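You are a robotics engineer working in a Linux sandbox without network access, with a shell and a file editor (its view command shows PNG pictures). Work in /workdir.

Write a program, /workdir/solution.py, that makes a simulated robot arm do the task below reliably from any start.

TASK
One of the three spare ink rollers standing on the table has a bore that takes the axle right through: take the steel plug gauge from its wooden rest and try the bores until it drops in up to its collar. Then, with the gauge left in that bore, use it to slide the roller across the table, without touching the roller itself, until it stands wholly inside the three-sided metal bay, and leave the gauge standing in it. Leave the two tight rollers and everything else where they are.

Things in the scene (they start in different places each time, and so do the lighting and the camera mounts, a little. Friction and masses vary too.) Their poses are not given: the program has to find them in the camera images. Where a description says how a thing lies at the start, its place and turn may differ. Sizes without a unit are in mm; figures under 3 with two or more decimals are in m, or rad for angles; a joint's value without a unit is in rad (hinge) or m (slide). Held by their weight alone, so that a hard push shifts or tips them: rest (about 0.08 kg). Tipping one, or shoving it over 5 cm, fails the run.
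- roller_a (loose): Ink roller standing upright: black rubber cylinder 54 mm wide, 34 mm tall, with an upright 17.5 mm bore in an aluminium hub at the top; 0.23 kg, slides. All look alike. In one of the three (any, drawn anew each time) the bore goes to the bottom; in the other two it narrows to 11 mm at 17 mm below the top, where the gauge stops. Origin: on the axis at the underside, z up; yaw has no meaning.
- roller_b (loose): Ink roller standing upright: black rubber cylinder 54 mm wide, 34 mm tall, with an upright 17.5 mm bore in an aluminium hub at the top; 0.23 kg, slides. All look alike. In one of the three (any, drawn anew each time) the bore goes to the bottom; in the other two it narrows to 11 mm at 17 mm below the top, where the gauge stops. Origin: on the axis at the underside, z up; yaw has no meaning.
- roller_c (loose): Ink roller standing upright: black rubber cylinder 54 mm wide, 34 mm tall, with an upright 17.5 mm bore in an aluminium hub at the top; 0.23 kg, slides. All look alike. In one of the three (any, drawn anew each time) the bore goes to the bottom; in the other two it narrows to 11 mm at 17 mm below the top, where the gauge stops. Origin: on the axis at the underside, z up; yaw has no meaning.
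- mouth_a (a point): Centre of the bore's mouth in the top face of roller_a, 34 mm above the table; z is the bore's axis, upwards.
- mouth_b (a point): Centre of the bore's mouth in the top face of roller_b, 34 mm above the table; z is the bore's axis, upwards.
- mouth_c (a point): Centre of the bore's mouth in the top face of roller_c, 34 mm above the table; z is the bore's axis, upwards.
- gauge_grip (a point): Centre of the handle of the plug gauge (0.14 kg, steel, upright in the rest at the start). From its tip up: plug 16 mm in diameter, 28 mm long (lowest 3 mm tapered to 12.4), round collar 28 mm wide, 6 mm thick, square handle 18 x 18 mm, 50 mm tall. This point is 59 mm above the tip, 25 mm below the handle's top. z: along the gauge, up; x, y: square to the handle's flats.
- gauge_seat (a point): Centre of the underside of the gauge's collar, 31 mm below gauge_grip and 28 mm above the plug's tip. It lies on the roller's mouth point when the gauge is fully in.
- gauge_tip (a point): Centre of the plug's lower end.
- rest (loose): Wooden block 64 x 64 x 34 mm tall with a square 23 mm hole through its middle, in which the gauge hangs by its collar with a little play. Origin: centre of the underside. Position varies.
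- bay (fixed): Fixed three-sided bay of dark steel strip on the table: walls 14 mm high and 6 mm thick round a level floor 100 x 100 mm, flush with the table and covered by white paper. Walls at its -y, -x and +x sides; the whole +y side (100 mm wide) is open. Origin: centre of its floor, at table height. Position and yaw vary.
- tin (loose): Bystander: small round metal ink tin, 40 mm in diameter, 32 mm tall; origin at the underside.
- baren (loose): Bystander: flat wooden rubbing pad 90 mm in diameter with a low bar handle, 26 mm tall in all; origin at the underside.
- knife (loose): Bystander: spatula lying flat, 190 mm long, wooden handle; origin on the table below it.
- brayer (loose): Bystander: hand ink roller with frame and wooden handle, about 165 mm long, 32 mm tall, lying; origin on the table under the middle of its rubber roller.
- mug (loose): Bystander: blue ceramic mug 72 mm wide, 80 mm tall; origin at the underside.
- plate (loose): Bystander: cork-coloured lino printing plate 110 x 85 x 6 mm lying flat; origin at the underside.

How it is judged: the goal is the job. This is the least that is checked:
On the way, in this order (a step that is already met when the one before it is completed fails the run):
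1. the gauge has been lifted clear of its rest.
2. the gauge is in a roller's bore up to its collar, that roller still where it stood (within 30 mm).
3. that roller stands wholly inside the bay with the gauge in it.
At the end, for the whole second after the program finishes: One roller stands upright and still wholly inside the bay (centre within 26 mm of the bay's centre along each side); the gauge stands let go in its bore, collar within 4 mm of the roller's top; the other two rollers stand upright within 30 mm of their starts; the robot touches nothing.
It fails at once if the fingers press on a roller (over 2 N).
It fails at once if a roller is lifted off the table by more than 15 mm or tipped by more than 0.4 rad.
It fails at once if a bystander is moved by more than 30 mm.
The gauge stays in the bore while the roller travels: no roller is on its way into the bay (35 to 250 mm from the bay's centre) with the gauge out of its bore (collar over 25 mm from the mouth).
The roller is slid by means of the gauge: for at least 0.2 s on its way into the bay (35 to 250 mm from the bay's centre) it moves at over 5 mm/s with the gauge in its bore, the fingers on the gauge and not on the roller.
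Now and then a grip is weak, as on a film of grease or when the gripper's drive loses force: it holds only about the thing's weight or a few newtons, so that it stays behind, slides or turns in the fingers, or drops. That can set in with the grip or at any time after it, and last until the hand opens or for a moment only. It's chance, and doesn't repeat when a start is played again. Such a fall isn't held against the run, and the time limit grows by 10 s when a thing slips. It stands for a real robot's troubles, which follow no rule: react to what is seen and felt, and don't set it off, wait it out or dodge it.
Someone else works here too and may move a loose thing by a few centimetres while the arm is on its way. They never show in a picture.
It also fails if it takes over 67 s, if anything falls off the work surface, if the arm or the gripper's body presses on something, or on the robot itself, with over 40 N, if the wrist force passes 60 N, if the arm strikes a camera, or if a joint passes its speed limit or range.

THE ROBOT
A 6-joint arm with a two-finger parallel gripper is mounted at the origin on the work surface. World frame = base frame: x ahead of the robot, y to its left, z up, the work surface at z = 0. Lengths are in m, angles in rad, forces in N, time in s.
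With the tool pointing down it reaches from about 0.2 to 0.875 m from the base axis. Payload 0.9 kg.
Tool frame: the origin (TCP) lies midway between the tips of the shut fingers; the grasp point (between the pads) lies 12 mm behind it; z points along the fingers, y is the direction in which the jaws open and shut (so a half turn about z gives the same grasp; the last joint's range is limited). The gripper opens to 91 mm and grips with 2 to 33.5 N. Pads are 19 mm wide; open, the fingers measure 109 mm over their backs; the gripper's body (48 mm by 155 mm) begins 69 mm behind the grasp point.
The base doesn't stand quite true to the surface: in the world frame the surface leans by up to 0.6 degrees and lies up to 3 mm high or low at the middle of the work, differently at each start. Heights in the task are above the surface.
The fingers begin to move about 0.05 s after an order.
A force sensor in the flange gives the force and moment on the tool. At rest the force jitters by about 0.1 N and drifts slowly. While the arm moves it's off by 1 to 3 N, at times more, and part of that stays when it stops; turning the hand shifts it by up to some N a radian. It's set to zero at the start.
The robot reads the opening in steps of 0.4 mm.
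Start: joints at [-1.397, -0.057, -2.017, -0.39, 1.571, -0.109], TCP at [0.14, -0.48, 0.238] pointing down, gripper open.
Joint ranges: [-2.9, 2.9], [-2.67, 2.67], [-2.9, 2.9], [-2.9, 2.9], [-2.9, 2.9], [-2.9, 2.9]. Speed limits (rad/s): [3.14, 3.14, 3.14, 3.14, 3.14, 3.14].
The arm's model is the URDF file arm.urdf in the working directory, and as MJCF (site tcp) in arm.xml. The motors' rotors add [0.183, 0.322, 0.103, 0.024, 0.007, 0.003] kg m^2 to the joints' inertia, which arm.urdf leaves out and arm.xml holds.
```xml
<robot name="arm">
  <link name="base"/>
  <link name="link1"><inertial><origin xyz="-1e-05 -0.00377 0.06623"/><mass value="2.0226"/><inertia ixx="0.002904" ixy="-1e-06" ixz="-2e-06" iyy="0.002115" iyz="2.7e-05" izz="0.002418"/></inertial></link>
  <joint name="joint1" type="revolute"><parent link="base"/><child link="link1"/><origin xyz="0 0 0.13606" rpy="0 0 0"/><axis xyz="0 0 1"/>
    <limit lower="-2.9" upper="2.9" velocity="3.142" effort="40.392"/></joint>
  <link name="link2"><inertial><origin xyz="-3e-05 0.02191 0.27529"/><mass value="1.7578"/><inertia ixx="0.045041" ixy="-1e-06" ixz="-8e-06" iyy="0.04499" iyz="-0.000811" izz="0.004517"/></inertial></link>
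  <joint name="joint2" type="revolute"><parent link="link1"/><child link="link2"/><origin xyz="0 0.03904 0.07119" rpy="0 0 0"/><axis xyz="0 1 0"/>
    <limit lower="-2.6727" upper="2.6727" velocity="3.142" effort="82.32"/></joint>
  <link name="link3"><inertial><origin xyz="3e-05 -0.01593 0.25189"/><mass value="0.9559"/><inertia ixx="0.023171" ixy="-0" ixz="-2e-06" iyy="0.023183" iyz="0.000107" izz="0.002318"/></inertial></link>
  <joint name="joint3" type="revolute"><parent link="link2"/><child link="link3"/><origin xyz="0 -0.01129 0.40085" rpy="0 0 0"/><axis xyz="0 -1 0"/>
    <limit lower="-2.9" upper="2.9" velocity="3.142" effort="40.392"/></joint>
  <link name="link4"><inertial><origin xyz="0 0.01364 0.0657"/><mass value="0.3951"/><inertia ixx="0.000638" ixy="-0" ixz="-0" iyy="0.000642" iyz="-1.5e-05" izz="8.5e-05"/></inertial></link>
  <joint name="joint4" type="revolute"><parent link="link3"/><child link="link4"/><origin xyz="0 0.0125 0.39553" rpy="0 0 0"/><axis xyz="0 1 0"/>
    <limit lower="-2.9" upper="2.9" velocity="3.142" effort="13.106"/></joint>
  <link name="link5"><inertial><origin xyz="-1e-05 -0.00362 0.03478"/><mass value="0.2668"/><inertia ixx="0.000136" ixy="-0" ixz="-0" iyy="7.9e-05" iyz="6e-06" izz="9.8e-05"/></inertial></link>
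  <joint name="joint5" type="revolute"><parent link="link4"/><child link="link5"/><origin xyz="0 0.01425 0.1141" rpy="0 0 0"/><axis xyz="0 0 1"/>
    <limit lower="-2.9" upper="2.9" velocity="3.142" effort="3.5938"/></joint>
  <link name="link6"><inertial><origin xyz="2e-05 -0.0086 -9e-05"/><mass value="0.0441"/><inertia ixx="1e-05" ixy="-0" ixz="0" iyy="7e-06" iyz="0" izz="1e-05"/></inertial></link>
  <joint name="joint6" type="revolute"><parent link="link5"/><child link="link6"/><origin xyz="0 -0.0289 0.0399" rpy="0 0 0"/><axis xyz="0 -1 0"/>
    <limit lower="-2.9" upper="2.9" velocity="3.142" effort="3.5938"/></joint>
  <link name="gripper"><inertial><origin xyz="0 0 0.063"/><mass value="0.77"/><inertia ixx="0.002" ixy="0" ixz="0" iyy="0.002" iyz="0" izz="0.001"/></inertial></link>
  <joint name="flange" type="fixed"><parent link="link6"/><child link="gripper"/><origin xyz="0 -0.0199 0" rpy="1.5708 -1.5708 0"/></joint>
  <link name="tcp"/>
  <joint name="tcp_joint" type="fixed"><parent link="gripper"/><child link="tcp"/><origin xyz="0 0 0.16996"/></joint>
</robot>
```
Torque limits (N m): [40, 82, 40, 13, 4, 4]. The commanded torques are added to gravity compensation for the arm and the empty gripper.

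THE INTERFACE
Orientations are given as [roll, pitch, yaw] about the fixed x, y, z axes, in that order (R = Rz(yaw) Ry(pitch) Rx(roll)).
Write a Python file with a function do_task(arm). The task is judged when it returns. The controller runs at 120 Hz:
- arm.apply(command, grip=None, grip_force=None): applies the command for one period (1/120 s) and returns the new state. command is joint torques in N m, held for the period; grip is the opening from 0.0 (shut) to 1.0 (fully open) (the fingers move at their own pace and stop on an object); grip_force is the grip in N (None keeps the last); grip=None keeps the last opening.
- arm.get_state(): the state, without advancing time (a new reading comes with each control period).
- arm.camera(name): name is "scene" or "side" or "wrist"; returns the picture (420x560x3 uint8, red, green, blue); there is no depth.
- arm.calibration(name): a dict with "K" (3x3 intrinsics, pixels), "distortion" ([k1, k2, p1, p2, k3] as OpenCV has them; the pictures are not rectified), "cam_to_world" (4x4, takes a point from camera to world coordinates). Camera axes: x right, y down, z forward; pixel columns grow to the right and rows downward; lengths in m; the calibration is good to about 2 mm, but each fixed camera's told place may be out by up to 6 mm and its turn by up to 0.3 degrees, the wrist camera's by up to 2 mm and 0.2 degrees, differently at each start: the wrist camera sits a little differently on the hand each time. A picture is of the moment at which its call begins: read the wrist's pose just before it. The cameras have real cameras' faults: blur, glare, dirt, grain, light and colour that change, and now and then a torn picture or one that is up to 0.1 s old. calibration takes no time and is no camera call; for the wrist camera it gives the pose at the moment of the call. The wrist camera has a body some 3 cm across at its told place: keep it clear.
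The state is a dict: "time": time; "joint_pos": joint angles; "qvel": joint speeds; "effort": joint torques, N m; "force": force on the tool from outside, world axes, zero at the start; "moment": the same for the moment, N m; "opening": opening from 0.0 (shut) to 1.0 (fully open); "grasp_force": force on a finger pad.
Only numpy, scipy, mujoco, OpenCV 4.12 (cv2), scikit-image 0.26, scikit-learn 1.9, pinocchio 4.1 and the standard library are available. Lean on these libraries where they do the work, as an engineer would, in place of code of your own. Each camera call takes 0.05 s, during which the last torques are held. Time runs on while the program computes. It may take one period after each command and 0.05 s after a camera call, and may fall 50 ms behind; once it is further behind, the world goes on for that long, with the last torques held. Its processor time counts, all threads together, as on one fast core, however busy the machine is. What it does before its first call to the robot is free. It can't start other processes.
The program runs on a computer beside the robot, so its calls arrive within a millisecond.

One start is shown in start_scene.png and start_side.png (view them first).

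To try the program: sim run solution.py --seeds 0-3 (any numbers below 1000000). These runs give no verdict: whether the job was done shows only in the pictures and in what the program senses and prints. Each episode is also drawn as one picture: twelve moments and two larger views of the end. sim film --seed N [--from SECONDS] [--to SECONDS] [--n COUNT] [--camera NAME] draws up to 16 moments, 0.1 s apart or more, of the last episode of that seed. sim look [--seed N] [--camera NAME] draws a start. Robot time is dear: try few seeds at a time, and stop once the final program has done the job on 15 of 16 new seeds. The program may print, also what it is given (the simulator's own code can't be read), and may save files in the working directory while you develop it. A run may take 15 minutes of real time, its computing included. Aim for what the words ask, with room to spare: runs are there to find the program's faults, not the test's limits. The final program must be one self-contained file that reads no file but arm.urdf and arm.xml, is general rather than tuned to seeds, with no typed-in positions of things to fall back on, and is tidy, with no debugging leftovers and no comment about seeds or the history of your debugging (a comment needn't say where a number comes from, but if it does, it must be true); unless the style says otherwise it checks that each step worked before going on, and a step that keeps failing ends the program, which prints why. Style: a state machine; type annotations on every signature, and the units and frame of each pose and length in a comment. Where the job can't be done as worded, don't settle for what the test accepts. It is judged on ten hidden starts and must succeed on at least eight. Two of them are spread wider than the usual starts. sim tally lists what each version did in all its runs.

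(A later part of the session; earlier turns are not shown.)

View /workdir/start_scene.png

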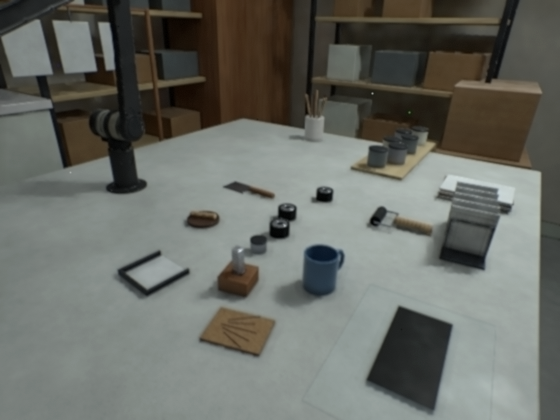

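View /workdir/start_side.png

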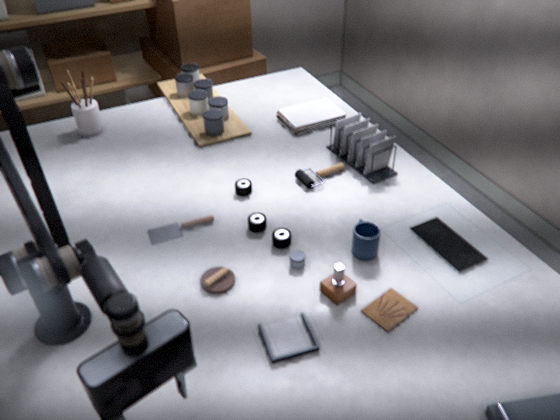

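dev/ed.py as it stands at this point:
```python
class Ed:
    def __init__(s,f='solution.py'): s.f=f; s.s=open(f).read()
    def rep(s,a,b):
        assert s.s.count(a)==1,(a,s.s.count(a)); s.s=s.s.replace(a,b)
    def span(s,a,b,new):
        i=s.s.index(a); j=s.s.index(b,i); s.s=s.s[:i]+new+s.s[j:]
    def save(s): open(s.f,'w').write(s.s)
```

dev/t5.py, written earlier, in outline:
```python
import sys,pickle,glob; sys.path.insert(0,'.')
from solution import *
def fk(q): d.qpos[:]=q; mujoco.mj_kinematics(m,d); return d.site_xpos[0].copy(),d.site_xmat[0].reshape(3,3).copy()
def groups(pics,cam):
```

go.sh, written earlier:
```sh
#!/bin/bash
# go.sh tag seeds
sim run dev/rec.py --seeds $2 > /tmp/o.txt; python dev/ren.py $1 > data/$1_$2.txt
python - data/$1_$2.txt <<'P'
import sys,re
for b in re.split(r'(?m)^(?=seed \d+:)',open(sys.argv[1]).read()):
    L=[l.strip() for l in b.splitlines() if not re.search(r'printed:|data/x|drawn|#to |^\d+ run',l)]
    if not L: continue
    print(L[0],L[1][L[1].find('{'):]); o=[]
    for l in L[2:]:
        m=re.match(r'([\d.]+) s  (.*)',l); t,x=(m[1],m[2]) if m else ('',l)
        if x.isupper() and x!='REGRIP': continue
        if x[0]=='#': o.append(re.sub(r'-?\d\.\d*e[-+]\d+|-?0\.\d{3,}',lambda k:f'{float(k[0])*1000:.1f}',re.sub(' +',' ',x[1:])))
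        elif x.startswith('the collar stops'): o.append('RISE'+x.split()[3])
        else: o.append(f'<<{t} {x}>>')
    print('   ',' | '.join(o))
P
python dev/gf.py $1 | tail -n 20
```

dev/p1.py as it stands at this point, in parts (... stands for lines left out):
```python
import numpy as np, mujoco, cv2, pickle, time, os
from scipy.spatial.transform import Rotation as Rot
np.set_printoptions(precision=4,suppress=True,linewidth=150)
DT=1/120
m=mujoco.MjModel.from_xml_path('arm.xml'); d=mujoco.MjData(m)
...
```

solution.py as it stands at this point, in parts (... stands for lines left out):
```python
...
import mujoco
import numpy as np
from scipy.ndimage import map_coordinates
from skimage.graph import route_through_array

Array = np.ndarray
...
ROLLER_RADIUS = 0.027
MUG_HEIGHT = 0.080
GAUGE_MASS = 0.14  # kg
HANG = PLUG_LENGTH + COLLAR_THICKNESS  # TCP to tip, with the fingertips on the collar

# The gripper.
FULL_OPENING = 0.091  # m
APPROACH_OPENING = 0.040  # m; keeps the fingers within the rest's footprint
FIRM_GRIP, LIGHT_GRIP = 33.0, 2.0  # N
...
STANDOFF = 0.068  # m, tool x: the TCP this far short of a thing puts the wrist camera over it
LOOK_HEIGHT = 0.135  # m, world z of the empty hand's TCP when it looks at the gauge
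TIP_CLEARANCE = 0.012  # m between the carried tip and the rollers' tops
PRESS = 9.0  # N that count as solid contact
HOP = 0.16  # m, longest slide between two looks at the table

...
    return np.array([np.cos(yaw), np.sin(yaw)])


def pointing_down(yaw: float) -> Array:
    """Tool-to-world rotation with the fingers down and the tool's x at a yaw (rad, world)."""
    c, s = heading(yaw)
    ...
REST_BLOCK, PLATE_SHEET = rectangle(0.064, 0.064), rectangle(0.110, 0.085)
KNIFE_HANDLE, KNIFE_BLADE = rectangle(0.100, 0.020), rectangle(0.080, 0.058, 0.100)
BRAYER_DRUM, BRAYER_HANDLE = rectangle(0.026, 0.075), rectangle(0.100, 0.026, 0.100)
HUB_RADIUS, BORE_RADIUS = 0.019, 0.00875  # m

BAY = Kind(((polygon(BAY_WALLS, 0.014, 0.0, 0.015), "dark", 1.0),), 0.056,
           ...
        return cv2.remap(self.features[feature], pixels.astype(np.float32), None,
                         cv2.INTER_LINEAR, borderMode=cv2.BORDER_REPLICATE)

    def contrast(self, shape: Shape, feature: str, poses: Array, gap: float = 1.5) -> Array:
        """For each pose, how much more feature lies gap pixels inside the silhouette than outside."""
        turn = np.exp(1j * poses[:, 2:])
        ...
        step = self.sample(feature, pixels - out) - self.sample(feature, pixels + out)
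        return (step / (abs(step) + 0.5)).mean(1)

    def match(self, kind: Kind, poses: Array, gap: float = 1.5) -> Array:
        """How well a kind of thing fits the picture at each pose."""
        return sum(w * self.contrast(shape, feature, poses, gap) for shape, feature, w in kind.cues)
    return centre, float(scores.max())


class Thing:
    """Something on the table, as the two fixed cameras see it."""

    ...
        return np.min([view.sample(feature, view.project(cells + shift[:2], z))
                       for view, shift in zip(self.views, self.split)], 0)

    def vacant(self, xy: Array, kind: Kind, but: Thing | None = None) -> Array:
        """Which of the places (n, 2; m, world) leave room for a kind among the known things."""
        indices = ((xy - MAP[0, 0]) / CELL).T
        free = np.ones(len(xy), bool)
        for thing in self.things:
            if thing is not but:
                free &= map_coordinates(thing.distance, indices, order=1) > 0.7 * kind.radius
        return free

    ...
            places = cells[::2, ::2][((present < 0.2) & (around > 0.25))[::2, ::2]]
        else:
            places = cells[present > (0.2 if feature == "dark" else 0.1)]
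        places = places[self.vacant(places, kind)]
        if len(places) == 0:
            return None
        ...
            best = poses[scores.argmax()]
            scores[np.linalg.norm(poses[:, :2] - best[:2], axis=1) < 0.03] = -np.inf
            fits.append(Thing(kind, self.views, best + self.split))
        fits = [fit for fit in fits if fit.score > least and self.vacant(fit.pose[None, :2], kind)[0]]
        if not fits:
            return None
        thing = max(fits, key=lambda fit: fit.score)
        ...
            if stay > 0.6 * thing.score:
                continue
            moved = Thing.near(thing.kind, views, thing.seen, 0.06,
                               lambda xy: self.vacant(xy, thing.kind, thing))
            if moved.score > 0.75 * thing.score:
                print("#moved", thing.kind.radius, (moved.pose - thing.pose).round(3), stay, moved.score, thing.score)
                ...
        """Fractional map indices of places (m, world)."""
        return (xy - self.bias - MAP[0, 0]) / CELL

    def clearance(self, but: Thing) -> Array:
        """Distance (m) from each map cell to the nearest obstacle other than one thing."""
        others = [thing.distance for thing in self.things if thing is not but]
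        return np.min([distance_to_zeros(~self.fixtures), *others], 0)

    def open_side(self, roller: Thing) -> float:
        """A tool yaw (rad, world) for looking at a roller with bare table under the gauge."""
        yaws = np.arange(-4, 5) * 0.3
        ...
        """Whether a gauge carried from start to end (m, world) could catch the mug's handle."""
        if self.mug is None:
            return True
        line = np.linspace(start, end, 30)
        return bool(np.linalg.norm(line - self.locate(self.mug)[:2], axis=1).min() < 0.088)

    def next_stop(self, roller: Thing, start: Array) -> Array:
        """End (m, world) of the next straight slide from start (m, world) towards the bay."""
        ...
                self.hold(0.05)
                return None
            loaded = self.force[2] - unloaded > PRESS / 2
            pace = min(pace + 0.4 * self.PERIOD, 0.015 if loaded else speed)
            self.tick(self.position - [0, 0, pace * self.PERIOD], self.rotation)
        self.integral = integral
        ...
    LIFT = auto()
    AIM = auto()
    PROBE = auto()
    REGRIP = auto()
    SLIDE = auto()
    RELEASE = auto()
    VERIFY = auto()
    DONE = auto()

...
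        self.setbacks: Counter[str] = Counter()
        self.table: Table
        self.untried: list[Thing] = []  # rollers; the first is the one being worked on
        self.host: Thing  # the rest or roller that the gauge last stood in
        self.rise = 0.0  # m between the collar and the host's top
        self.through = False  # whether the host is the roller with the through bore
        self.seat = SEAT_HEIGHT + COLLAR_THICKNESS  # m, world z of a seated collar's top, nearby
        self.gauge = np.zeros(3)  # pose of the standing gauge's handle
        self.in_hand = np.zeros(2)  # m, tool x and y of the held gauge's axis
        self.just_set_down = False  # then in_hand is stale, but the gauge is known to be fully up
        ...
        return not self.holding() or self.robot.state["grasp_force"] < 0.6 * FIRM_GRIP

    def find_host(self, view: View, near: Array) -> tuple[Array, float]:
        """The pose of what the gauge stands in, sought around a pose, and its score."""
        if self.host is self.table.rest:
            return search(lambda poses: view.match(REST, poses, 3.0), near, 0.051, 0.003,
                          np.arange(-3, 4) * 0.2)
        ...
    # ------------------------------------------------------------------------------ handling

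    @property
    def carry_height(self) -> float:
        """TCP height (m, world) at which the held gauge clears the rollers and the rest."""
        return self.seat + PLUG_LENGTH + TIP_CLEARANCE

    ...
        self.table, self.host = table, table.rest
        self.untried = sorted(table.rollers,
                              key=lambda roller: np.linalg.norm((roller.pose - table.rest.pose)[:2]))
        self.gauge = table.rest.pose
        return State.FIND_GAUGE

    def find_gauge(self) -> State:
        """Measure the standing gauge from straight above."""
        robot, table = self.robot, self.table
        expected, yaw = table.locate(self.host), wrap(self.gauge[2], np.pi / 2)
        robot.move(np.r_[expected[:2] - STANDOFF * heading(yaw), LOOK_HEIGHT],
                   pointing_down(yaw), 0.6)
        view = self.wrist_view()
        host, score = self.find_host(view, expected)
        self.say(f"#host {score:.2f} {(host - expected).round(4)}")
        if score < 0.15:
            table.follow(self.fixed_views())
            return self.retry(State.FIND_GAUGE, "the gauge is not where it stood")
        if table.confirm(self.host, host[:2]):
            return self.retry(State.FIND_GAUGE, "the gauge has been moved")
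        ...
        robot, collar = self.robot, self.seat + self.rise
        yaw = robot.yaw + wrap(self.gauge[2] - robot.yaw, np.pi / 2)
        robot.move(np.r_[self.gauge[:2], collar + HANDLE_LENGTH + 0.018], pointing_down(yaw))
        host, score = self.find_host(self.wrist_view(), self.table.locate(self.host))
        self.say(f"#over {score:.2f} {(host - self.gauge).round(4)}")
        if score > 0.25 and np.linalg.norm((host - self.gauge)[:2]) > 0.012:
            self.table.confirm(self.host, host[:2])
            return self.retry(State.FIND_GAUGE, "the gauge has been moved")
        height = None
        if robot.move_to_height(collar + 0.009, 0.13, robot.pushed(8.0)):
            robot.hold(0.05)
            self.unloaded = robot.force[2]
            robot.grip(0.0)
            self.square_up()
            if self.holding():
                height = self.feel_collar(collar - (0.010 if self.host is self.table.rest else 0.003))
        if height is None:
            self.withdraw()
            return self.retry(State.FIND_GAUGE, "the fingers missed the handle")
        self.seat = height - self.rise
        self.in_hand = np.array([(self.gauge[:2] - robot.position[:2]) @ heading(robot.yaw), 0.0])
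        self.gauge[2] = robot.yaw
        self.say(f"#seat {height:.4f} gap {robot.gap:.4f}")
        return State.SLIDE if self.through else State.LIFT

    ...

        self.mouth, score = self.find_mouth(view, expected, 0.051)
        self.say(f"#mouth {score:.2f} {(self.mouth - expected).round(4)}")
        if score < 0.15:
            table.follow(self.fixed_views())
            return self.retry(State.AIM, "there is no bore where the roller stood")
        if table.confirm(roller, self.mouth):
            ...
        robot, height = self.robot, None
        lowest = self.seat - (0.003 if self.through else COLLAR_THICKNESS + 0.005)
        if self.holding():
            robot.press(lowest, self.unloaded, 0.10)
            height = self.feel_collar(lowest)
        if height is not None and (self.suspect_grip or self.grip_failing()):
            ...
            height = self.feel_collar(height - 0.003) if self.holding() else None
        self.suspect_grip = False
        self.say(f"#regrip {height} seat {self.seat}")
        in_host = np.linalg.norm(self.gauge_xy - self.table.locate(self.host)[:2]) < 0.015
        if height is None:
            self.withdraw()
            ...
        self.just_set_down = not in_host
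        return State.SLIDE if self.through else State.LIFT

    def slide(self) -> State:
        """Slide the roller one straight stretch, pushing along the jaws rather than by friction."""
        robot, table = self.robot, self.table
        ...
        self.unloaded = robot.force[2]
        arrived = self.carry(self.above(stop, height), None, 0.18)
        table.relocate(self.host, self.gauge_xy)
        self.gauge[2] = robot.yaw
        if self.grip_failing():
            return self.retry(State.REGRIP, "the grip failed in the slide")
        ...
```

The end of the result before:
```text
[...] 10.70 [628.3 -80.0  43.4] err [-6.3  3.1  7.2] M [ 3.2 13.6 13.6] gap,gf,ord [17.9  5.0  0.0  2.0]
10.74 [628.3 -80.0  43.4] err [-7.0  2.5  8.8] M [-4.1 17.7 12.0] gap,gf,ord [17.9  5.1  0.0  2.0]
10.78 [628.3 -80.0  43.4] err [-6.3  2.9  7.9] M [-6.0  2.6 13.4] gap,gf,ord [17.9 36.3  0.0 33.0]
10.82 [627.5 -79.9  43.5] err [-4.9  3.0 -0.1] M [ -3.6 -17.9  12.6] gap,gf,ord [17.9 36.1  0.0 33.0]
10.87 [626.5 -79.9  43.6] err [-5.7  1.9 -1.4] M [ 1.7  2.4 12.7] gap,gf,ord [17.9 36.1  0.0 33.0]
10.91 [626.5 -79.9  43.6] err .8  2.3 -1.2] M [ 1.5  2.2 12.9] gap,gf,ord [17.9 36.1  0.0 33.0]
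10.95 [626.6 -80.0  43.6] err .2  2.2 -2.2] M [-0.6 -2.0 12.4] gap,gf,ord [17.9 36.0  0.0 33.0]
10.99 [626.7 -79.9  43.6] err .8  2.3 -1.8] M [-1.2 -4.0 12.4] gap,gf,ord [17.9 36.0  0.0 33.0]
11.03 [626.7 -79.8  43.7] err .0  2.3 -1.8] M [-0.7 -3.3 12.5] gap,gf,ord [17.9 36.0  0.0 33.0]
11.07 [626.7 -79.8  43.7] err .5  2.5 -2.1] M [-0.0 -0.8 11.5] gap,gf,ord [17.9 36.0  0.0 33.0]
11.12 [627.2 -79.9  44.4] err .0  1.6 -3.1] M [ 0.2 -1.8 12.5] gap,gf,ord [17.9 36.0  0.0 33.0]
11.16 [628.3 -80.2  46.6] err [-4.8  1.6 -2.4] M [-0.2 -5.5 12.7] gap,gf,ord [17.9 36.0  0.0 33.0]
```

```bash
cd /workdir; python - <<'E'
import sys; sys.path.insert(0,'dev')
from ed import Ed
e=Ed()
e.rep("pace + 0.4 * self.PERIOD","pace + 15 * speed * self.PERIOD")
e.rep("robot.press(lowest, self.unloaded, 0.10)","robot.press(lowest, self.unloaded, 0.13)")
e.save()
E
cat > dev/hook_drop.py <<'E'
import os
rng=np.random.default_rng(); st={'t0':None,'done':False,'delay':rng.uniform(.5,1.3)}
aim=t.aim; ap=r.apply
def aim2():
    if st['t0'] is None: st['t0']=t.robot.state['time']+st['delay']; print('inject at',round(st['t0'],2))
    return aim()
t.aim=aim2
def apply(tau,g=None,f=None):
    if st['t0'] and 0<t.robot.state['time']-st['t0']<.3: g=.4
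    return ap(tau,g,f)
r.apply=apply
E
cp dev/hook_drop.py dev/hook.py; cat >> dev/hook.py <<'E'
def regrip():
    R=t.robot; R.hold(.4); xy=R.position[:2].copy(); t.withdraw(); print(xy)
    R.move(np.r_[xy-[.03,0],.25],S.pointing_down(0)); t.wrist_view(); t.fixed_views(3)
    R.move(np.r_[xy-[.06,-.02],.135]); t.wrist_view()
    R.move(np.r_[xy-[.0,-.02],.135]); t.wrist_view()
    raise S.Failure('end')
t.regrip=regrip
E
dev/go.sh d 5,6,8,21; python - <<'E'
import sys,pickle,glob; sys.path.insert(0,'dev'); sys.path.insert(0,'.')
from t5 import *
rows=[]
for f in sorted(glob.glob('data/d_*.pk')):
    log,pics=pickle.load(open(f,'rb')); o=[]
    tone=lambda g:(lambda x:(np.clip(x/np.median(x.mean(2))*.6,0,1)**.7*255).astype(np.uint8)[...,::-1])(np.median([q[4] for q in g],0))
    o=[tone(g)[:360,90:470] for g in groups(pics,'wrist')[-3:]]+[cv2.resize(tone(groups(pics,c)[-1])[170:350,170:360],None,fx=2,fy=2) for c in('scene','side')]
    rows.append(np.hstack(o))
cv2.imwrite('m.png',np.vstack(rows))
E
```

View /workdir/m.png

```text
seed 5: ran (13.73 s, 0.88 s of it while the program computed) {'wrist_N': 8.73, 'joint_speed': 0.39}
    host 0.26 [ 0. -0.2 0. ] | handle 0.43 [ 3.9 0.4 -230.4] | over 0.31 [2.2 1.4 230.4] | seat 37.6 gap 17.9 | << inject at 8.02>> | <<8.2 the grip failed on the way>> | <<8.2 REGRIP>> | << [0.58897464 0.04923168]>> | <<12.4 STOPPED end>>
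seed 6: ran (14.06 s, 1.01 s of it while the program computed) {'wrist_N': 8.23, 'joint_speed': 0.39}
    host 0.44 [ 1.4 -6.9 0. ] | handle 0.36 [-0.2 -0.5 -132.0 ] | over 0.22 [-2.0 -1.0 132.0] | seat 41.2 gap 17.9 | << inject at 8.3>> | <<8.5 the grip failed on the way>> | <<8.5 REGRIP>> | << [0.57924  0.026336]>> | <<12.8 STOPPED end>>
seed 8: ran (13.62 s, 0.85 s of it while the program computed) {'wrist_N': 8.65, 'joint_speed': 0.41}
    host 0.48 [-2.8 7.2 32.0 ] | handle 0.39 [-0.2 0.2 0.06 ] | over 0.31 [ 0.7 -0.2 -47.2] | seat 39.5 gap 17.9 | << inject at 7.82>> | <<8.0 the grip failed on the way>> | <<8.0 REGRIP>> | << [0.48417321 0.03061624]>> | <<12.3 STOPPED end>>
seed 21: ran (13.69 s, 0.83 s of it while the program computed) {'wrist_N': 8.27, 'joint_speed': 0.37}
    host 0.38 [ 11.1 0.7 -44.8] | handle 0.33 [-0.6 -3.0 64.0 ] | over 0.30 [ 5.2 3.0 -67.2] | seat 42.4 gap 17.9 | << inject at 7.9>> | <<8.1 the grip failed on the way>> | <<8.1 REGRIP>> | << [0.50288411 0.05201807]>> | <<12.4 STOPPED end>>
d_05 6.21:39N/17.9
d_06 6.28:37N/17.9
d_08 5.88:38N/17.9
d_21 5.79:38N/17.9
```

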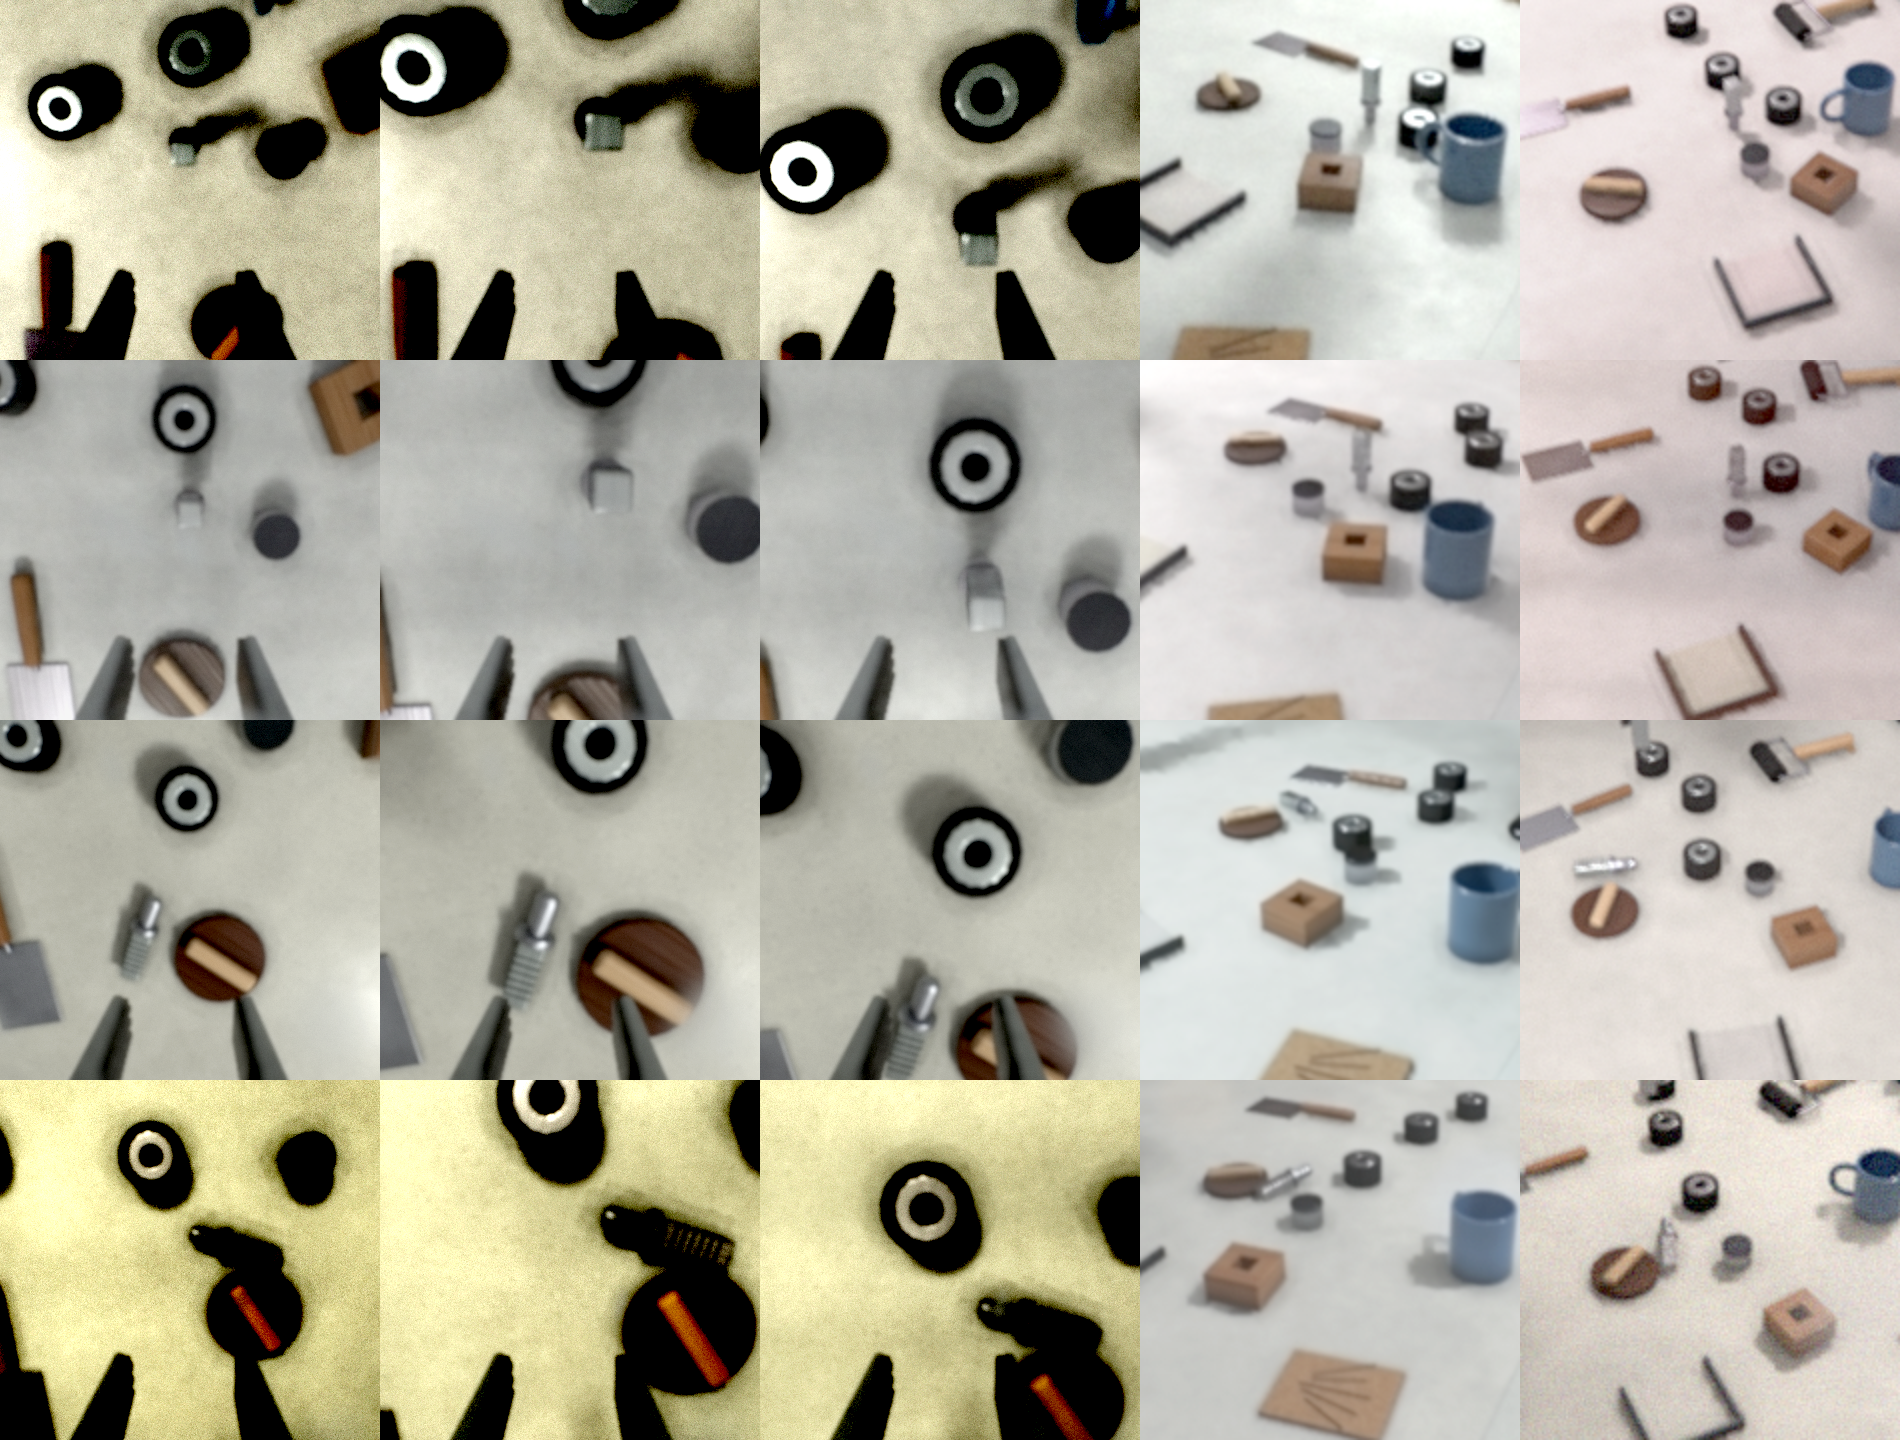

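```bash
cd /workdir; python - <<'E'
import sys; sys.path.insert(0,'dev')
from ed import Ed
e=Ed()
e.rep("HANG = PLUG_LENGTH + COLLAR_THICKNESS","COLLAR_RADIUS = 0.014\nHANG = PLUG_LENGTH + COLLAR_THICKNESS")
e.rep("\n# The gripper.",'''GAUGE_LENGTH = HANG + HANDLE_LENGTH
LYING_SLOPE = np.arcsin((COLLAR_RADIUS - HANDLE_WIDTH / 2) / HANDLE_LENGTH)  # rad, tip upwards

# The gripper.''')
e.rep("HUB_RADIUS, BORE_RADIUS",'''# The gauge on its side: origin midway along it, x towards the tip.
LYING_GAUGE = np.array([(-42, -9), (8, -9), (8, -14), (14, -14), (14, -8), (42, -8), (42, 8),
                        (14, 8), (14, 14), (8, 14), (8, 9), (-42, 9)]) / 1000
HUB_RADIUS, BORE_RADIUS''')
e.span("    def contrast(","    def match(",'''    def steps(self, shape: Shape, feature: str, poses: Array, gap: float) -> Array:
        """For each pose and outline point: the feature gap pixels inside, less that outside."""
        turn = np.exp(1j * poses[:, 2:])
        at = (shape.points @ [1, 1j]) * turn + (poses[:, :2] @ [1, 1j])[:, None]
        normal = (shape.normals @ [1, 1j]) * turn
        facing = ((self.eye[:2] @ [1, 1j] - at) * normal.conj()).real > 0
        z = np.where(facing, shape.bottom, shape.top)
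        ahead = at + 0.001j * normal
        pixels = self.project(np.dstack([at.real, at.imag]), z)
        along = self.project(np.dstack([ahead.real, ahead.imag]), z) - pixels
        out = gap * along[..., ::-1] * [-1, 1] / np.hypot(along[..., :1], along[..., 1:])
        return self.sample(feature, pixels - out) - self.sample(feature, pixels + out)

    def contrast(self, shape: Shape, feature: str, poses: Array, gap: float = 1.5) -> Array:
        """For each pose, how clearly the feature fills the shape's silhouette; -1 to 1."""
        steps = self.steps(shape, feature, poses, gap)
        return (steps / (abs(steps) + 0.5)).mean(1)

    def edges(self, shape: Shape, poses: Array) -> Array:
        """For each pose, how sharp the silhouette is, whether lighter or darker; 0 to 1."""
        steps = abs(self.steps(shape, "light", poses, 2.0))
        return (steps / (steps + 0.1)).mean(1)

''')
e.rep("    def open_side(",'''    def find_loose_gauge(self, views: list[View], near: Array) -> tuple[Array, bool, float]:
        """Seek a bar that has appeared near a place (m, world) since the survey.

        Returns the pose of its middle, whether it stands upright, and its score.
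        """
        for view, before in zip(views, self.views):
            change = cv2.GaussianBlur(abs(view.ratio - before.ratio).mean(2), (0, 0), 1.0)
            view.features["change"] = change / (change + 0.15)
        along = np.linspace(-0.45, 0.45, 9) * GAUGE_LENGTH

        def score(poses: Array, upright: bool) -> Array:
            axis = heading(poses[:, 2]).T[:, None]
            xy = poses[:, None, :2] + (not upright) * along[:, None] * axis
            z = GAUGE_LENGTH / 2 + along if upright else HANDLE_WIDTH * 0.6
            scores = []
            for view, shift in zip(views, self.split):
                pixels = view.project(xy + shift[:2], z)
                span = (pixels[:, -1] - pixels[:, 0])[:, None]
                aside = 9 * span[..., ::-1] * [-1, 1] / np.hypot(span[..., :1], span[..., 1:])
                flanks = view.sample("change", pixels + aside) + view.sample("change", pixels - aside)
                scores.append((view.sample("change", pixels) - flanks / 2).mean(1))
            return np.min(scores, 0) / 2 + np.mean(scores, 0) / 2

        cells = MAP[::2, ::2].reshape(-1, 2)
        cells = cells[np.linalg.norm(cells + self.bias - near, axis=1) < 0.2]
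        cells = cells[self.vacant(cells, 0.002)]
        found = []
        for upright, yaws in ((True, [0.0]), (False, np.arange(12) * np.pi / 12)):
            poses = np.concatenate([np.c_[cells, np.full(len(cells), yaw)] for yaw in yaws])
            start = poses[np.concatenate([score(batch, upright)
                                          for batch in np.split(poses, len(yaws))]).argmax()]
            pose, value = search(lambda poses: score(poses, upright), start, 0.006, 0.003,
                                 (-0.13, 0.0, 0.13))
            found.append((pose + np.r_[self.bias, 0.0], upright, value))
        print("#loose", [(p.round(3), u, round(v, 2)) for p, u, v in found])
        return max(found, key=lambda fit: fit[2])

    def open_spot(self, near: Array) -> Array:
        """A roomy place, well away from the mug, close to another place (both m, world)."""
        cost = np.linalg.norm(MAP + self.bias - near, axis=2)
        cost += 10 * np.maximum(0.05 - self.clearance(), 0)
        cost += 10 * np.maximum(abs(np.linalg.norm(MAP, axis=2) - 0.52) - 0.08, 0)
        if self.mug is not None:
            cost += 10 * np.maximum(0.19 - self.mug.distance, 0)
        return MAP[np.unravel_index(cost.argmin(), cost.shape)] + self.bias

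    def open_side(''')
e.rep("def clearance(self, but: Thing)","def clearance(self, but: Thing | None = None)")
e.rep('''xy: Array, kind: Kind, but: Thing | None = None) -> Array:
        """Which of the places (n, 2; m, world) leave room for a kind among the known things."""''','''xy: Array, radius: float, but: Thing | None = None) -> Array:
        """Which places (n, 2; m, world) have about a radius (m) of room among the known things."""''')
e.rep("> 0.7 * kind.radius","> 0.7 * radius")
e.rep("self.vacant(places, kind)","self.vacant(places, kind.radius)")
e.rep("        fits = [fit for fit in fits if fit.score > least and self.vacant(fit.pose[None, :2], kind)[0]]","        fits = [fit for fit in fits\n                if fit.score > least and self.vacant(fit.pose[None, :2], kind.radius)[0]]")
e.rep("self.vacant(xy, thing.kind, thing)","self.vacant(xy, thing.kind.radius, thing)")
e.rep("class Thing:",'''def fit_standing_gauge(view: View, near: Array, table_z: float) -> tuple[Array, float]:
    """The pose, close to another, of the gauge on its tip at a height (m, world), from above."""
    top = table_z + GAUGE_LENGTH
    handle = polygon(rectangle(HANDLE_WIDTH, HANDLE_WIDTH), top, top, 0.003)
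    return search(lambda poses: view.edges(handle, poses), near, 0.012, 0.001,
                  np.arange(-8, 8) * 0.1)


def fit_lying_gauge(view: View, near: Array, table_z: float) -> tuple[Array, float]:
    """The pose of the lying gauge, close to another or to its reverse, from above."""
    z = table_z + COLLAR_RADIUS
    outline = polygon(LYING_GAUGE, z, z, 0.004)
    fits = [search(lambda poses: view.edges(outline, poses), near + [0.0, 0.0, flip], 0.015, 0.0015,
                   np.arange(-4, 5) * 0.07) for flip in (0.0, np.pi)]
    print("#lying", [(p.round(3), round(v, 2)) for p, v in fits])
    return max(fits, key=lambda fit: fit[1])


class Thing:''')
e.save()
E
cat > dev/t6.py <<'E'
import sys; sys.path.insert(0,'dev')
from t5 import *
np.set_printoptions(precision=3)
o=[]
for f,near in zip(sorted(glob.glob('data/d_*.pk')),[(.589,.049),(.579,.026),(.484,.03),(.503,.052)]):
    log,pics=pickle.load(open(f,'rb'))
    T=Table([view(groups(pics,c)[0]) for c in('scene','side')]); V=[view(groups(pics,c)[-1]) for c in('scene','side')]
    pose,up,s=T.find_loose_gauge(V,np.array(near)); g=groups(pics,'wrist')[-2]; v=view(g)
    p,s=(fit_standing_gauge if up else fit_lying_gauge)(v,pose,0); print(p,s, T.open_spot(p[:2]))
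    x=np.median([q[4] for q in g],0); im=(np.clip(x/np.median(x.mean(2))*.6,0,1)**.7*255).astype(np.uint8)[...,::-1].copy()
    for P,col in((pose,(0,0,255)),(p,(0,255,0))):
        c=(rectangle(.018,.018) if up else LYING_GAUGE)@[heading(P[2]),heading(P[2]+np.pi/2)]+P[:2]
        cv2.polylines(im,[v.project(c[None],.084 if up else .014)[0].round().astype(np.int32)],True,col)
    o.append(im)
cv2.imwrite('m.png',np.vstack([np.hstack(o[:2]),np.hstack(o[2:])]))
E
python dev/t6.py
```

View /workdir/m.png

```text
#loose [(array([ 0.585,  0.056, -0.292]), True, 0.62), (array([0.591, 0.038, 1.824]), False, 0.46)]
[0.587 0.051 0.008] 0.6919692158699036 [0.551 0.062]
#loose [(array([ 0.578,  0.033, -0.292]), True, 0.56), (array([0.576, 0.04 , 2.185]), False, 0.27)]
[0.58  0.023 0.038] 0.4616970121860504 [0.566 0.026]
#loose [(array([ 0.437,  0.026, -0.292]), True, 0.16), (array([0.419, 0.054, 2.896]), False, 0.5)]
#lying [(array([0.418, 0.055, 3.123]), 0.4), (array([0.409, 0.055, 6.314]), 0.4)]
[0.409 0.055 6.314] 0.4031122326850891 [0.434 0.077]
#loose [(array([ 0.469,  0.01 , -0.292]), True, 0.19), (array([ 0.467, -0.001,  1.33 ]), False, 0.47)]
#lying [(array([0.482, 0.008, 1.295]), 0.49), (array([0.481, 0.006, 4.425]), 0.46)]
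[0.482 0.008 1.295] 0.4916945993900299 [0.494 0.014]
```

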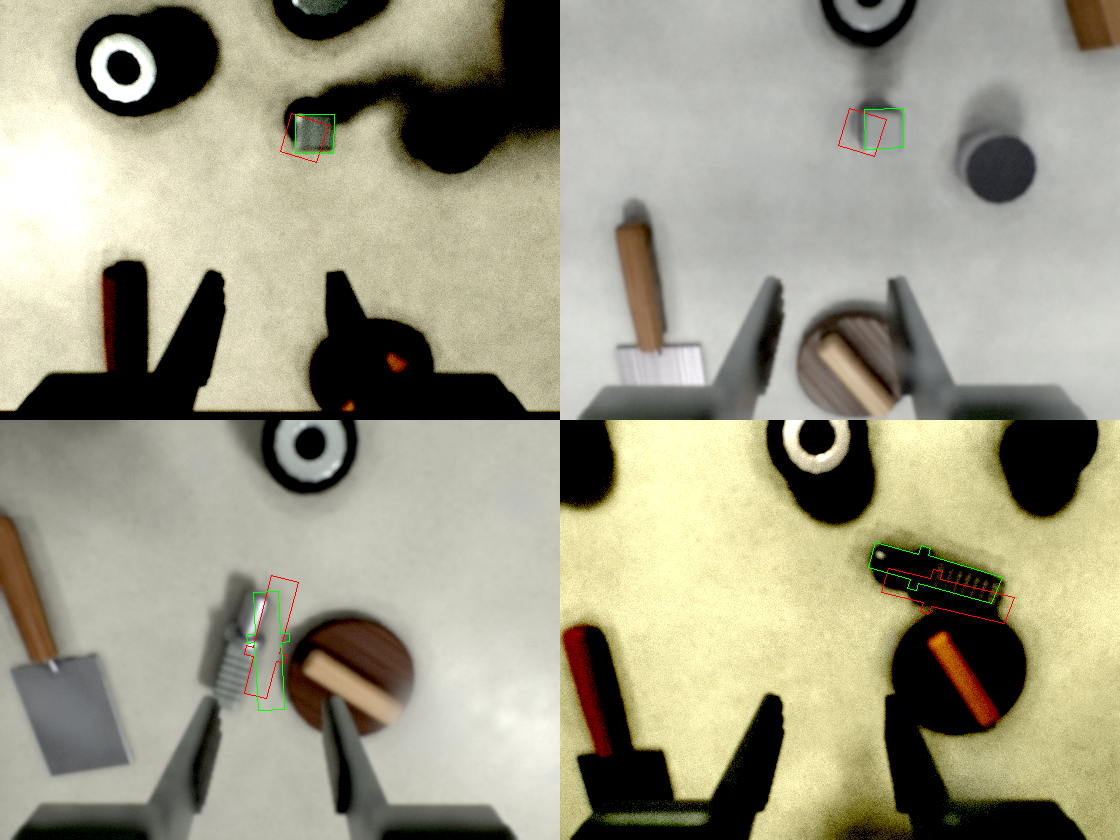

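```bash
cd /workdir; python - <<'E'
import sys; sys.path.insert(0,'dev')
from ed import Ed
e=Ed()
e.span("    outline = polygon(LYING_GAUGE","    print(\"#lying",'''    outline = polygon(LYING_GAUGE, z, z, 0.004)
    handle = grid([-0.004, 0.004], np.arange(-0.040, 0.004, 0.002)) @ [1j, 1]

    def score(poses: Array) -> Array:
        """A sharp outline, and knurls across the handle."""
        at = handle * np.exp(1j * poses[:, 2:]) + (poses[:, :2] @ [1, 1j])[:, None]
        light = view.sample("light", view.project(np.dstack([at.real, at.imag]), z + 0.006))
        ripple = abs(np.diff(light.reshape(len(poses), 2, -1), 2))
        return view.edges(outline, poses) + 0.5 * (ripple / (ripple + 0.1)).mean((1, 2))

    fits = [search(score, near + [0.0, 0.0, flip], 0.012, 0.0015, np.arange(-3, 4) * 0.07)
            for flip in (0.0, np.pi)]
''')
e.rep("    REGRIP = auto()\n","    REGRIP = auto()\n    FIND_FALLEN = auto()\n    STAND_UP = auto()\n")
e.rep("        self.host: Thing  # the rest or roller that the gauge last stood in\n        self.rise = 0.0  # m between the collar and the host's top\n",
"        self.host: Thing | None = None  # the rest or roller the gauge last stood in, or the table\n        self.rise = 0.0  # m by which the standing gauge's collar is higher than a seated one\n")
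e.rep("# pose of the standing gauge's handle","# pose of the gauge when it is not in the hand")
e.rep('''        """The pose of what the gauge stands in, sought around a pose, and its score."""
''','''        """The pose of the gauge's host (or of the gauge on the table) near a pose; its score."""
        if self.host is None:
            return fit_standing_gauge(view, near, self.table_z)
''')
e.rep("    @property\n    def carry_height",'''    @property
    def table_z(self) -> float:
        """Height of the table nearby, m, world."""
        return self.seat - COLLAR_THICKNESS - SEAT_HEIGHT

    @property
    def carry_height''')
e.span("        expected, yaw = table.locate(self.host), wrap","        robot.move(np.r_[expected",'''        expected = self.gauge if self.host is None else table.locate(self.host)
        yaw = wrap(self.gauge[2], np.pi / 2)
''')
e.rep("        if score < 0.15:\n            table.follow(self.fixed_views())\n            return self.retry(State.FIND_GAUGE, \"the gauge is not","""        if self.host is None:
            self.gauge = host
            return State.GRASP if score > 0.3 else self.retry(State.FIND_FALLEN, "the gauge is gone")
        if score < 0.15:
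            table.follow(self.fixed_views())
            return self.retry(State.FIND_GAUGE, "the gauge is not""")
e.span("        host, score = self.find_host(self.wrist_view(), self.table","        height = None\n",'''        if self.host is not None:
            host, score = self.find_host(self.wrist_view(), self.table.locate(self.host))
            self.say(f"#over {score:.2f} {(host - self.gauge).round(4)}")
            if score > 0.25 and np.linalg.norm((host - self.gauge)[:2]) > 0.012:
                self.table.confirm(self.host, host[:2])
                return self.retry(State.FIND_GAUGE, "the gauge has been moved")
''')
e.rep('''                height = self.feel_collar(collar - (0.010 if self.host is self.table.rest else 0.003))
        if height is None:
            self.withdraw()
            return self.retry(State.FIND_GAUGE, "the fingers missed the handle")
''','''                height = self.feel_collar(collar - (0.004 if in_roller else 0.010))
        if height is None:
            self.withdraw()
            return self.retry(State.FIND_FALLEN, "the fingers missed the handle")
''')
e.rep("        height = None\n        if robot.move_to_height(collar","        height, in_roller = None, self.host in self.table.rollers\n        if robot.move_to_height(collar")
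e.rep("        self.gauge[2] = robot.yaw\n        self.say(f\"#seat","        self.gauge[2], self.just_set_down = robot.yaw, self.host is None\n        self.say(f\"#seat")
e.rep("self.gauge = table.rest.pose","self.gauge = table.rest.pose.copy()")
e.span("        in_host = np.linalg","    def slide(",'''        in_host = self.through or (self.host is not None and np.linalg.norm(
            self.gauge_xy - self.table.locate(self.host)[:2]) < 0.015)
        if height is None:
            self.gauge[:2] = self.gauge_xy
            self.withdraw()
            return self.retry(State.FIND_GAUGE if in_host else State.FIND_FALLEN,
                              "the gauge has left the hand")
        self.just_set_down = self.just_set_down or not in_host
        return State.SLIDE if self.through else State.LIFT

    def find_fallen(self) -> State:
        """Look for the gauge on the open table; if it is not there, try its host again."""
        robot = self.robot
        robot.move_to_height(0.26, 0.5)
        pose, upright, score = self.table.find_loose_gauge(self.fixed_views(3), self.gauge[:2])
        if score < 0.3:
            return self.retry(State.FIND_GAUGE, "the gauge is not seen on the table")
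        if self.through:
            raise Failure("the gauge has come out of the roller on the way to the bay")
        self.gauge, self.host, self.rise = pose, None, HANG - SEAT_HEIGHT - COLLAR_THICKNESS
        return State.FIND_GAUGE if upright else State.STAND_UP

    def stand_up(self) -> State:
        """Take the lying gauge with a leaning hand, swing it upright and stand it on its tip."""
        robot, table, floor = self.robot, self.table, self.table_z
        robot.opening = HANDLE_WIDTH + 0.014
        robot.move(np.r_[self.gauge[:2] - [STANDOFF - 0.01, 0.0], 0.12], pointing_down(0.0))
        self.gauge, _ = fit_lying_gauge(self.wrist_view(), self.gauge, floor)
        for _ in range(2):
            # The hand leans over the handle's end; its camera is on the side away from the base.
            yaw = wrap(self.gauge[2], np.pi)
            sense = np.sign(np.cos(self.gauge[2] - yaw))
            axis, across = heading(self.gauge[2]), heading(self.gauge[2] + np.pi / 2)
            spot = self.gauge[:2] - (LYING_GRIP - GAUGE_LENGTH / 2) * axis
            fingers = spot + np.outer([-0.022, 0.022], across)
            hand = spot - np.outer([0.08, 0.12, 0.16], axis)
            if (min(table.distances(roller, fingers).min() for roller in table.rollers) < 0.008
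                    or (table.mug is not None and table.distances(table.mug, hand).min() < 0.07)):
                raise Failure("the gauge has fallen too close to a roller or the mug")
            lean = 0.82 if sense > 0 else 0.66  # rad; less when the camera is underneath
            robot.move(np.r_[spot, floor + 0.05], pointing_down(yaw, sense * lean))
            robot.move_to_height(floor + 0.024)
            robot.hold(0.05)
            touch = robot.press(floor, robot.force[2])
            robot.move_to_height((floor if touch is None else touch) + 0.0015)
            robot.grip(0.0)
            self.say(f"#lying gap {robot.gap:.4f} touch {touch} floor {floor}")
            if abs(robot.gap - HANDLE_WIDTH) < 0.0012:
                break
            robot.grip(HANDLE_WIDTH + 0.014)  # the gap fits the plug or the collar: try the other end
            robot.move_to_height(0.10)
            self.gauge[2] += np.pi
        else:
            robot.move(robot.position, pointing_down(0.0))
            return self.retry(State.FIND_FALLEN, "the fingers missed the lying handle")

        # m by which the gauge's axis will stand ahead of the TCP, towards the former tip
        ahead = floor + HANDLE_WIDTH / 2 + 0.003 - robot.position[2]
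        place = table.open_spot(spot)
        robot.payload = GAUGE_MASS
        upright = pointing_down(yaw, sense * (lean - np.pi / 2 - LYING_SLOPE))
        height = floor + LYING_GRIP
        stood = (self.carry(np.r_[spot, floor + 0.07], None, 0.2)
                 and self.carry(np.r_[place - ahead * axis, height + 0.05], upright, 0.2)
                 and self.carry(np.r_[place - ahead * axis, height + 0.014], None, 0.2))
        robot.hold(0.1)
        touch = robot.press(floor + 0.005, robot.force[2], 0.025 if stood else 0.1)
        self.say(f"#stood {stood} {touch} {height}")
        if touch is not None:
            robot.move_to_height(touch + 0.0005)
        robot.payload = 0.0
        robot.grip(APPROACH_OPENING)
        robot.move_to_height(LOOK_HEIGHT + 0.01)
        self.gauge = np.r_[place, yaw]
        if not stood:
            robot.move(robot.position, pointing_down(0.0))
            return self.retry(State.FIND_FALLEN, "the grip failed while standing the gauge up")
        return State.FIND_GAUGE

''')
e.span("def pointing_down(","def grid(",'''def pointing_down(yaw: float, lean: float = 0.0) -> Array:
    """Tool-to-world rotation: x at a yaw, fingers down but leaning towards x (both rad, world)."""
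    return Rotation.from_euler("xyz", [np.pi, -lean, yaw]).as_matrix()


''')
e.rep("from skimage","from scipy.spatial.transform import Rotation\nfrom skimage")
e.rep("PRESS = 9.0","LYING_GRIP = 0.053  # m from the tip to where the fingertips take a lying gauge\nPRESS = 9.0")
e.rep("    def clearance(",'''    def distances(self, thing: Thing, xy: Array) -> Array:
        """Distances (m) from places (n, 2; m, world) to a thing."""
        return map_coordinates(thing.distance, self.cell(xy).T, order=1, mode="nearest")

    def clearance(''')
e.rep('''        line = np.linspace(start, end, 30)
        return bool(np.linalg.norm(line - self.locate(self.mug)[:2], axis=1).min() < 0.088)
''','''        return bool(self.distances(self.mug, np.linspace(start, end, 30)).min() < 0.052)
''')
e.save()
e=Ed('dev/t6.py'); e.rep("f,near in zip(","f,bias,near in zip("); e.rep(",[(.589",",[(0,0),(.0014,-.0069),(-.0028,.0072),(.011,.0007)],[(.589"); e.rep("    pose,up,s=","    T.corrections=[np.array(bias)]; pose,up,s="); e.save()
E
python dev/t6.py
```

View /workdir/m.png

```text
#loose [(array([ 0.585,  0.056, -0.292]), True, 0.62), (array([0.591, 0.038, 1.824]), False, 0.46)]
[0.587 0.051 0.008] 0.6919692158699036 [0.551 0.062]
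#loose [(array([ 0.58 ,  0.026, -0.292]), True, 0.56), (array([0.577, 0.033, 2.185]), False, 0.27)]
[0.579 0.023 0.081] 0.45455190539360046 [0.57  0.025]
#loose [(array([ 0.434,  0.033, -0.292]), True, 0.16), (array([0.416, 0.061, 2.896]), False, 0.5)]
#lying [(array([0.413, 0.073, 2.899]), 0.53), (array([0.414, 0.072, 5.985]), 0.64)]
[0.414 0.072 5.985] 0.6369050145149231 [0.431 0.084]
#loose [(array([ 0.48 ,  0.011, -0.292]), True, 0.19), (array([ 0.478, -0.   ,  1.33 ]), False, 0.47)]
#lying [(array([0.481, 0.007, 1.281]), 0.82), (array([ 0.475, -0.013,  4.235]), 0.61)]
[0.481 0.007 1.281] 0.8232576847076416 [0.505 0.015]
```

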